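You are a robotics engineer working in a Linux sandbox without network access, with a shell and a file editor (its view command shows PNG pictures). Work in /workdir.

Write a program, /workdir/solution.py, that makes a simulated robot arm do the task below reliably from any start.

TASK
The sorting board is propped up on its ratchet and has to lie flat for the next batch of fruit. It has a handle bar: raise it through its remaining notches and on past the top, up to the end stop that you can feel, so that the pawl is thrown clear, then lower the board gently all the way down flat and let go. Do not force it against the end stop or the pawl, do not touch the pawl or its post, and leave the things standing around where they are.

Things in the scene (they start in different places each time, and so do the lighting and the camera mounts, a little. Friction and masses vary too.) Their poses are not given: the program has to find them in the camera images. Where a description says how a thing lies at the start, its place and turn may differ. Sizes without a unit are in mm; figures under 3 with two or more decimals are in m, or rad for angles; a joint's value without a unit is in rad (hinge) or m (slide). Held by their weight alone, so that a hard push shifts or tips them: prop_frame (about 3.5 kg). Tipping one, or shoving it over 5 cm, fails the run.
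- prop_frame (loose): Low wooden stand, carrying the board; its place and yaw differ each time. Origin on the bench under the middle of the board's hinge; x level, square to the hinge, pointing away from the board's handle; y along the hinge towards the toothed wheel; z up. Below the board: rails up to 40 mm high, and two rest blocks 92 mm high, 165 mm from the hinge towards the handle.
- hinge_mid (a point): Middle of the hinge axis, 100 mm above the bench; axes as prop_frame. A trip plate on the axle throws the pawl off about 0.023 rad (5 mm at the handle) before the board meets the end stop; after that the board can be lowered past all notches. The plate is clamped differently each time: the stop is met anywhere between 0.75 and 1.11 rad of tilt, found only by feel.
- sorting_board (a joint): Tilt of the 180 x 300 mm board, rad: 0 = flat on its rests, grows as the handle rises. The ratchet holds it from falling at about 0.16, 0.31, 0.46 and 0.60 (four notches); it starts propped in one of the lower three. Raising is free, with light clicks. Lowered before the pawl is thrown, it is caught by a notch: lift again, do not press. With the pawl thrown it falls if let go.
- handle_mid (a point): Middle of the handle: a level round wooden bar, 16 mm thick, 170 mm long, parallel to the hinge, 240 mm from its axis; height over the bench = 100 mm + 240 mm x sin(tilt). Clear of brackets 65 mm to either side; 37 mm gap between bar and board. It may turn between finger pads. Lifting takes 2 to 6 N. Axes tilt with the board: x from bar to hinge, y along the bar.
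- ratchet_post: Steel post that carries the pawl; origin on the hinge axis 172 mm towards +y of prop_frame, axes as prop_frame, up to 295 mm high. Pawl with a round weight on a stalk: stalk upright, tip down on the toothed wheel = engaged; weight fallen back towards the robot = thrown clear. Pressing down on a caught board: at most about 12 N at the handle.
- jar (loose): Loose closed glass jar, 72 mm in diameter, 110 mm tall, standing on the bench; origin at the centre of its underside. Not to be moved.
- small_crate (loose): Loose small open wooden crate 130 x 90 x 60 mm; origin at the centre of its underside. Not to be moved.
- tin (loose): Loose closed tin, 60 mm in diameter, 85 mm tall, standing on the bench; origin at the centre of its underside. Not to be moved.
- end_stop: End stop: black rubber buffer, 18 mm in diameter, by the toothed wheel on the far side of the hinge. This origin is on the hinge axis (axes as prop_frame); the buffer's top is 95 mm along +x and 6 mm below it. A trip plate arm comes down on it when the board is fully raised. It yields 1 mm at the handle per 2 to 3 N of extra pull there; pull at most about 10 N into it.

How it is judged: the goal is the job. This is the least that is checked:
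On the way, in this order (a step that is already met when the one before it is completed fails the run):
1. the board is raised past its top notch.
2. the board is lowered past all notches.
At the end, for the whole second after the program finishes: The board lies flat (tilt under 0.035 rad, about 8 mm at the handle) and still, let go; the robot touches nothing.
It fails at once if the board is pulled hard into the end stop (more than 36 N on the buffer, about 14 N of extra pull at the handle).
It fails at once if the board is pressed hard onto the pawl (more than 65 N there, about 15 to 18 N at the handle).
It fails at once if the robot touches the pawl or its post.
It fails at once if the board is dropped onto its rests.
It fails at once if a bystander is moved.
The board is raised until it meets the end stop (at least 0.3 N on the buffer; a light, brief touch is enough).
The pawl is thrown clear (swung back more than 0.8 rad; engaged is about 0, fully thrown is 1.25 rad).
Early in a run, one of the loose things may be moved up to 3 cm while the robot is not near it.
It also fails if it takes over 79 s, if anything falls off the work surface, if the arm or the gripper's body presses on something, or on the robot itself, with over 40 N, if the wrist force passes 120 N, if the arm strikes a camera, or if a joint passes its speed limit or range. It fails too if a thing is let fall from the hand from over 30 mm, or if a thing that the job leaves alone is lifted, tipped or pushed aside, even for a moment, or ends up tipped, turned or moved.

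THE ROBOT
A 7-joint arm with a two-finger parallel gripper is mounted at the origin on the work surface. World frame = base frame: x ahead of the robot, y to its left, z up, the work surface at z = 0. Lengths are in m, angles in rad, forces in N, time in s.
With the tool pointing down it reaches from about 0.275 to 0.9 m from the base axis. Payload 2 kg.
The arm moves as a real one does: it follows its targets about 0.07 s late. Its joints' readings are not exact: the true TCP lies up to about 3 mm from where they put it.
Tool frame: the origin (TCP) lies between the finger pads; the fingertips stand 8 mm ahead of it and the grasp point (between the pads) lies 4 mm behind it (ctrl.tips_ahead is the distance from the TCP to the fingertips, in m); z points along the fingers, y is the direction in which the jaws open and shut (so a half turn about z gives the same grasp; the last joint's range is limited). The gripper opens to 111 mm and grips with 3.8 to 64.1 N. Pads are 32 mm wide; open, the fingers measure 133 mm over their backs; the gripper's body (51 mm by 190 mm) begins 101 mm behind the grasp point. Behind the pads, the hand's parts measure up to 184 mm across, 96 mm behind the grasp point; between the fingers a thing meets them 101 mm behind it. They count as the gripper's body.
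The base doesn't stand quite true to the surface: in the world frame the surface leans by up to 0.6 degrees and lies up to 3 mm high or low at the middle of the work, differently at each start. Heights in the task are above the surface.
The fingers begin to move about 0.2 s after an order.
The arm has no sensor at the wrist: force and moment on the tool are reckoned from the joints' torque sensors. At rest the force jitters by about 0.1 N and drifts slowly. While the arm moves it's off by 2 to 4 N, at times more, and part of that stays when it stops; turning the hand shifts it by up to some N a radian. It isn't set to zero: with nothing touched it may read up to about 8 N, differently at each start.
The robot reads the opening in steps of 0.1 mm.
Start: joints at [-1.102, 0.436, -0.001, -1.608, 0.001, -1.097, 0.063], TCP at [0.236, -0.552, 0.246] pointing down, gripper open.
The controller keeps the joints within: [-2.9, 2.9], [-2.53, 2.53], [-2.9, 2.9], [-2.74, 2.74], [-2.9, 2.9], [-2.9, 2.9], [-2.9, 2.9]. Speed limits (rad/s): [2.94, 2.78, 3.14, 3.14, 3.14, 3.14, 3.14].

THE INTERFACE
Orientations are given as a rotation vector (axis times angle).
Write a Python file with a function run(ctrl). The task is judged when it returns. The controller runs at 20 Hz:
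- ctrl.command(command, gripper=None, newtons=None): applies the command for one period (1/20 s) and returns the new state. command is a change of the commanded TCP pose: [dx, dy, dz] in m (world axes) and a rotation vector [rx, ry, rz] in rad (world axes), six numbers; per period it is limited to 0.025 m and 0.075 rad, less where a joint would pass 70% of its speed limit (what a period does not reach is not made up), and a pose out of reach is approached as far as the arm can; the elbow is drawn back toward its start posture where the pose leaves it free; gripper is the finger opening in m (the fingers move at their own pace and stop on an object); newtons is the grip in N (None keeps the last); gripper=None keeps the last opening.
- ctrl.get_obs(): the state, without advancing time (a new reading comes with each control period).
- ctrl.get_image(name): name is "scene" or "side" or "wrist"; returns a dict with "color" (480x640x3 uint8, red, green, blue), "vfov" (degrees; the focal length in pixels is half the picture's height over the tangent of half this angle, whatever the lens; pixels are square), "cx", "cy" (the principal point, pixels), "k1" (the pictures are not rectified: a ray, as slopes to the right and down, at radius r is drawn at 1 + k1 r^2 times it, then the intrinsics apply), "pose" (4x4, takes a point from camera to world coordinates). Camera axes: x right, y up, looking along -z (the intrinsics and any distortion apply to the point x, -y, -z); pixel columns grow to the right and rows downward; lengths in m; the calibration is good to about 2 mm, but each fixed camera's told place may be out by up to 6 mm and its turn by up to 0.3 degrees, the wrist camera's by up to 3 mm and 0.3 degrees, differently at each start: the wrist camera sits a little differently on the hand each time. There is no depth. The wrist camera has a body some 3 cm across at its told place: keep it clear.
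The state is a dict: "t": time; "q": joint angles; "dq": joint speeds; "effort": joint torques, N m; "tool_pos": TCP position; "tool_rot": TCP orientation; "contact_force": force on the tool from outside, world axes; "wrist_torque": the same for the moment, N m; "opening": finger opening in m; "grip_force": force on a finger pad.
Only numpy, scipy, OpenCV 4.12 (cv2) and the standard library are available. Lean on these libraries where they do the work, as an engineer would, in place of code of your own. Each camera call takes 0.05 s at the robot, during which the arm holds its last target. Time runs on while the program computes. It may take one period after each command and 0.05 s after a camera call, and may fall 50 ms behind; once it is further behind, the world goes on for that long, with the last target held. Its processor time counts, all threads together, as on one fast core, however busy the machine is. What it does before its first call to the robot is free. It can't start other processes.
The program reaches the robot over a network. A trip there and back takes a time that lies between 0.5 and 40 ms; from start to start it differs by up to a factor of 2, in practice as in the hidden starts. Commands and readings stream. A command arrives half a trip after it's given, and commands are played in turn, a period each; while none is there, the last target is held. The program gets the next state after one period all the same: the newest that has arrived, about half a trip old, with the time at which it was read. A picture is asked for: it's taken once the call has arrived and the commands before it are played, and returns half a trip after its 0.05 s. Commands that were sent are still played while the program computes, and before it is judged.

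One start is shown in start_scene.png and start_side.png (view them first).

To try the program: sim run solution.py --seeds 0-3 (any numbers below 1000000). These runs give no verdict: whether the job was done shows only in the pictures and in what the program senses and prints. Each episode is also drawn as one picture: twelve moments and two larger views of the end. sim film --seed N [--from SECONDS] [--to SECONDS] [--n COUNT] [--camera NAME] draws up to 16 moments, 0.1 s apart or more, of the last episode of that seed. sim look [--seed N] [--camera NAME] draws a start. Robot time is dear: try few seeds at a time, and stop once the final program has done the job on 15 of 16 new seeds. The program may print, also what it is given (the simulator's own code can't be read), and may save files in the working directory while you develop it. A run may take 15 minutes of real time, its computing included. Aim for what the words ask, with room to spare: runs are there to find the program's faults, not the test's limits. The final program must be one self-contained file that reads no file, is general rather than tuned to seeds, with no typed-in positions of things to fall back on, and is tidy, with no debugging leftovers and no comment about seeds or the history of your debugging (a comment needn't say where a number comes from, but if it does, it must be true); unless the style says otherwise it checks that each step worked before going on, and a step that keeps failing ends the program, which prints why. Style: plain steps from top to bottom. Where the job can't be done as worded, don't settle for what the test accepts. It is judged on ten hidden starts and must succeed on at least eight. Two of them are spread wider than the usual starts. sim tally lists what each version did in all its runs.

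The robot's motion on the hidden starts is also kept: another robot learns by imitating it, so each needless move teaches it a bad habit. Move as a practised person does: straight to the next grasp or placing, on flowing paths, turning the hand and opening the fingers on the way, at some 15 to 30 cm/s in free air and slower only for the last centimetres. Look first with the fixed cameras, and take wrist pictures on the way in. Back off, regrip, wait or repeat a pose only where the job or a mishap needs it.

View /workdir/start_scene.png

View /workdir/start_side.png

```bash
cd /workdir; ls -la; sim --help; sim run --help; sim look --help; sim film --help; nproc; python3 -c "import cv2,scipy,numpy;print(cv2.__version__,scipy.__version__,numpy.__version__)"; pip list 2>/dev/null
```

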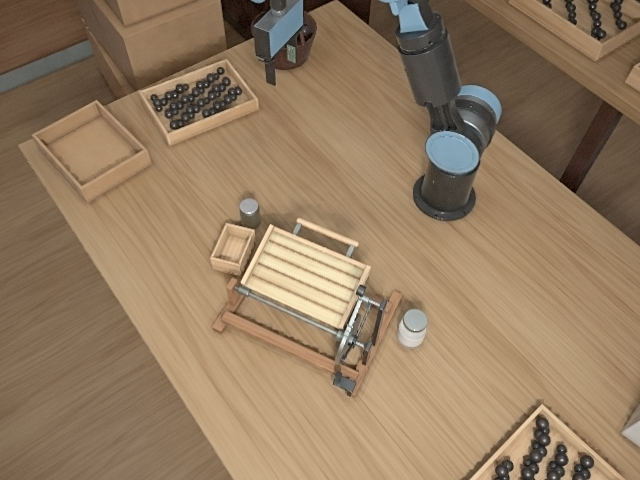

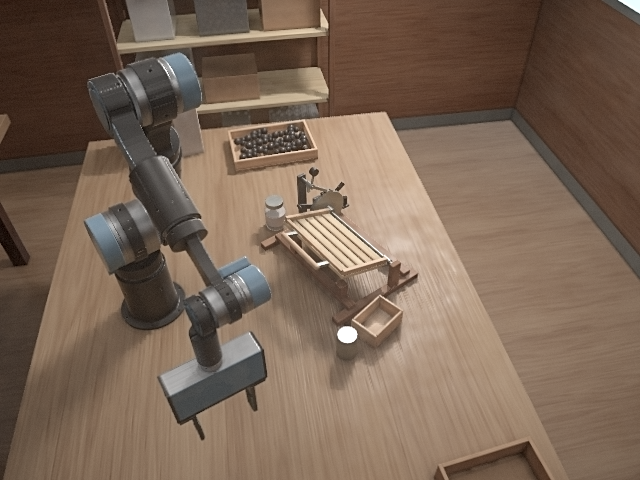

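```text
total 856
drwxr-xr-x  3 agent agent   4096 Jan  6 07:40 .
drwxr-xr-x 23 root  root    4096 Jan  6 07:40 ..
drwxr-xr-x  2 agent agent   4096 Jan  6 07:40 pics
-rw-r--r--  1 agent agent 439986 Jan  1  1970 start_scene.png
-rw-r--r--  1 agent agent 417827 Jan  1  1970 start_side.png
usage: sim [-h] {run,look,film,tally} ...

positional arguments:
  {run,look,film,tally}

options:
  -h, --help            show this help message and exit
usage: sim run [-h] [--seeds SEEDS] [--film] program

positional arguments:
  program

options:
  -h, --help     show this help message and exit
  --seeds SEEDS
  --film
usage: sim look [-h] [--seed SEED] [--camera CAMERA]

options:
  -h, --help       show this help message and exit
  --seed SEED
  --camera CAMERA
usage: sim film [-h] [--seed SEED] [--from START] [--to STOP] [--n N]
                [--camera CAMERA]

options:
  -h, --help       show this help message and exit
  --seed SEED
  --from START
  --to STOP
  --n N
  --camera CAMERA
4
4.12.0 1.16.1 2.3.5
```

```bash
cd /workdir; ls pics; for s in 1 2; do sim look --seed $s; done; sim look --seed 1 --camera wrist; ls pics; 
mkdir -p data; cat > cap.py <<'E'
import numpy as np, pickle, time, os
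def run(ctrl):
    o=ctrl.get_obs()
    d={n:ctrl.get_image(n) for n in ("scene","side","wrist")}
    d['obs']=o
    k=len(os.listdir('/workdir/data'))
    pickle.dump(d,open(f'/workdir/data/s{k}_{os.getpid()}.pkl','wb'))
    print(k,os.getpid(),o, dir(ctrl))
    for n in ("scene","side","wrist"): print(n,{k:v for k,v in d[n].items() if k!='color'})
E
sim run cap.py --seeds 0; ls data
```

```text
picture: /workdir/pics/look_1.png
picture: /workdir/pics/look_2.png
picture: /workdir/pics/look_3.png
look_1.png
look_2.png
look_3.png
seed 0: ran (1.5 s)
  peaks (forces smoothed over 0.04 s; joint_speed as a share of its limit): {'wrist_N': 0.02, 'joint_speed': 0.0}
  printed:
    0 1003 {'t': 0.0, 'q': array([-1.10159940e+00,  4.36965835e-01, -1.12703865e-03, -1.60900483e+00,
            7.25134887e-04, -1.09713189e+00,  6.30049441e-02]), 'dq': array([-0.0010321 , -0.00041402, -0.00119311,  0.00082518,  0.00069399,
            0.00024545, -0.00029901]), 'effort': array([ -2.1725125 , -41.91390512,  -3.99048445,  16.68116394,
            -1.63066239,   0.61284738,   0.13278245]), 'tool_pos': array([ 0.23619217, -0.55103968,  0.24576221]), 'tool_rot': array([-2.62193692e+00,  1.72899401e+00,  1.92634097e-03]), 'contact_force': array([ 2.18695564,  2.96394476, -4.88554604]), 'wrist_torque': array([ 0.47866549, -0.14419424,  0.12540492]), 'grip_force': 0.0, 'opening': 0.11114199999999999} ['MotionError', '__class__', '__delattr__', '__dict__', '__dir__', '__doc__', '__eq__', '__format__', '__ge__', '__getattribute__', '__getstate__', '__gt__', '__hash__', '__init__', '__init_subclass__', '__le__', '__lt__', '__module__', '__ne__', '__new__', '__reduce__', '__reduce_ex__', '__repr__', '__setattr__', '__sizeof__', '__str__', '__subclasshook__', '__weakref__', 'command', 'get_image', 'get_obs', 'tips_ahead']
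    scene {'vfov': 43.02861008822292, 'cx': 312.4547218260844, 'cy': 245.03552348604336, 'k1': 0.02358431980942085, 'pose': array([[-0.77540439, -0.53319501,  0.33830625,  1.07656268],
           [ 0.63138646, -0.66310191,  0.40205348,  0.64897809],
           [ 0.00995861,  0.52535601,  0.85082424,  1.55781957],
           [ 0.        ,  0.        ,  0.        ,  1.        ]])}
    side {'vfov': 49.143544078633035, 'cx': 323.4896993412091, 'cy': 244.41026366104856, 'k1': -0.06081404063176471, 'pose': array([[ 0.98618126,  0.12526471, -0.10842174,  0.35327983],
           [-0.16520457,  0.69455008, -0.7002197 , -1.12121828],
           [-0.01240849,  0.70845531,  0.70564658,  1.2613272 ],
           [ 0.        ,  0.        ,  0.        ,  1.        ]])}
    wrist {'vfov': 54.17546917329104, 'cx': 315.35350218216, 'cy': 240.86410806927827, 'k1': -0.019530511857465523, 'pose': array([[-0.91937417,  0.38191278,  0.09430676,  0.24458039],
           [-0.3933828 , -0.89192043, -0.22299756, -0.63072298],
           [-0.00105149, -0.24211686,  0.97024653,  0.43442862],
           [ 0.        ,  0.        ,  0.        ,  1.        ]])}
1 run
s0_1003.pkl
```

View /workdir/pics/look_1.png

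View /workdir/pics/look_2.png

View /workdir/pics/look_3.png

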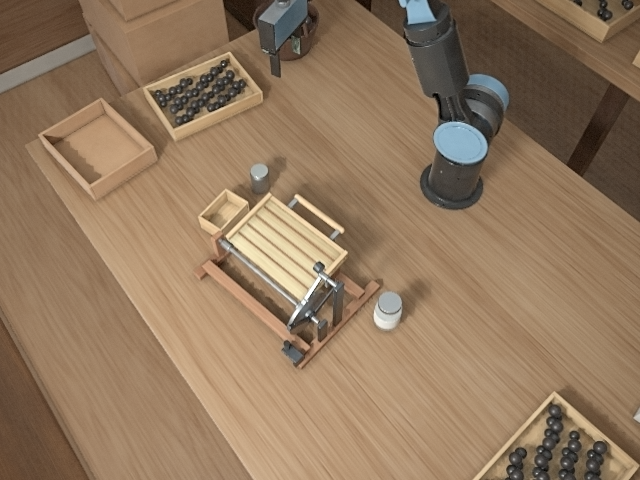

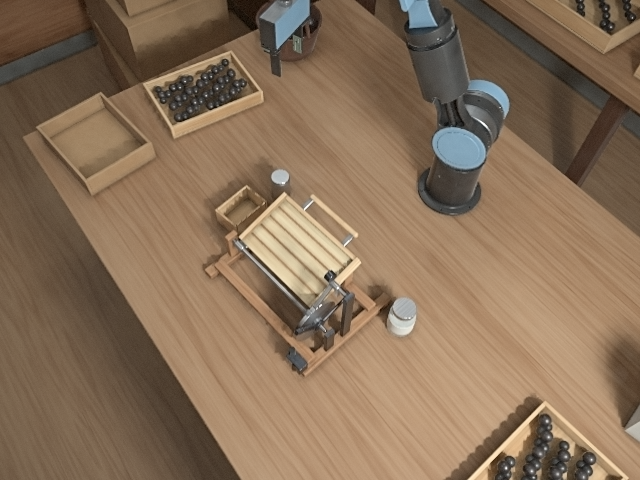

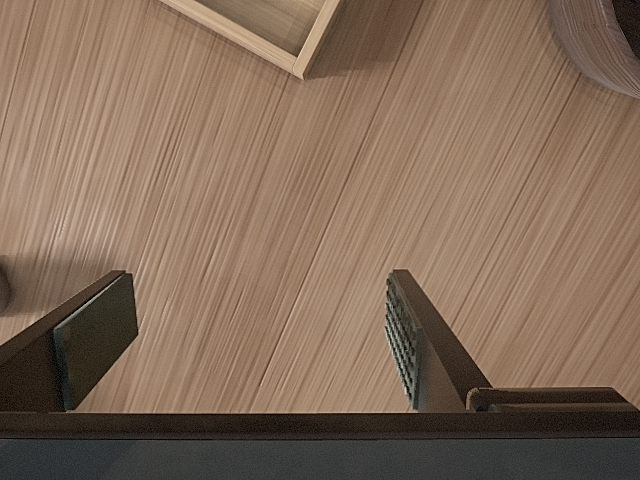

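```bash
cd /workdir; cat > cap.py <<'E'
import numpy as np, pickle, time, os
def run(ctrl):
    o=ctrl.get_obs()
    d={n:ctrl.get_image(n) for n in ("scene","side","wrist")}
    d['obs']=o
    k=str(int(abs(d['scene']['cx'])*1e5))
    pickle.dump(d,open(f'/workdir/data/k{k}.pkl','wb'))
    print('KEY',k, ctrl.tips_ahead)
E
mv data/s0_1003.pkl data/s0.pkl
sim run cap.py --seeds 1-11 > out.txt; python3 - <<'E'
import re,os
t=open('out.txt').read()
print(t[:600])
for s,k in re.findall(r'seed (\d+):.*?KEY (\d+)',t,re.S): os.rename(f'data/k{k}.pkl',f'data/s{s}.pkl')
import pickle,cv2,numpy as np
for cam,(x0,y0,x1,y1) in dict(scene=(160,150,460,420),side=(200,130,500,400)).items():
    ims=[cv2.resize(pickle.load(open(f'data/s{s}.pkl','rb'))[cam]['color'][y0:y1,x0:x1,::-1],None,fx=1.5,fy=1.5,interpolation=cv2.INTER_CUBIC) for s in range(12)]
    cv2.imwrite(f'm_{cam}.png',np.vstack([np.hstack(ims[i:i+4]) for i in (0,4,8)]))
E
```

View /workdir/m_scene.png

View /workdir/m_side.png

```text
seed 1: ran (1.52 s)
  peaks (forces smoothed over 0.04 s; joint_speed as a share of its limit): {'wrist_N': 0.03, 'joint_speed': 0.0}
  printed:
    KEY 31245472 0.008
seed 2: ran (1.53 s)
  peaks (forces smoothed over 0.04 s; joint_speed as a share of its limit): {'wrist_N': 0.02, 'joint_speed': 0.0}
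  printed:
    KEY 31245472 0.008
seed 3: ran (1.51 s)
  peaks (forces smoothed over 0.04 s; joint_speed as a share of its limit): {'wrist_N': 0.02, 'joint_speed': 0.0}
  printed:
    KEY 31245472 0.008
seed 4: ran (1.52 s)
  peaks (forces smoothed over 0.04 s; joint_speed as a share of its limi
Traceback (most recent call last):
  File "<stdin>", line 4, in <module>
FileNotFoundError: [Errno 2] No such file or directory: 'data/k31245472.pkl' -> 'data/s2.pkl'
```

```text
The path /workdir/m_scene.png does not exist. Please provide a valid path.
```

```text
The path /workdir/m_side.png does not exist. Please provide a valid path.
```

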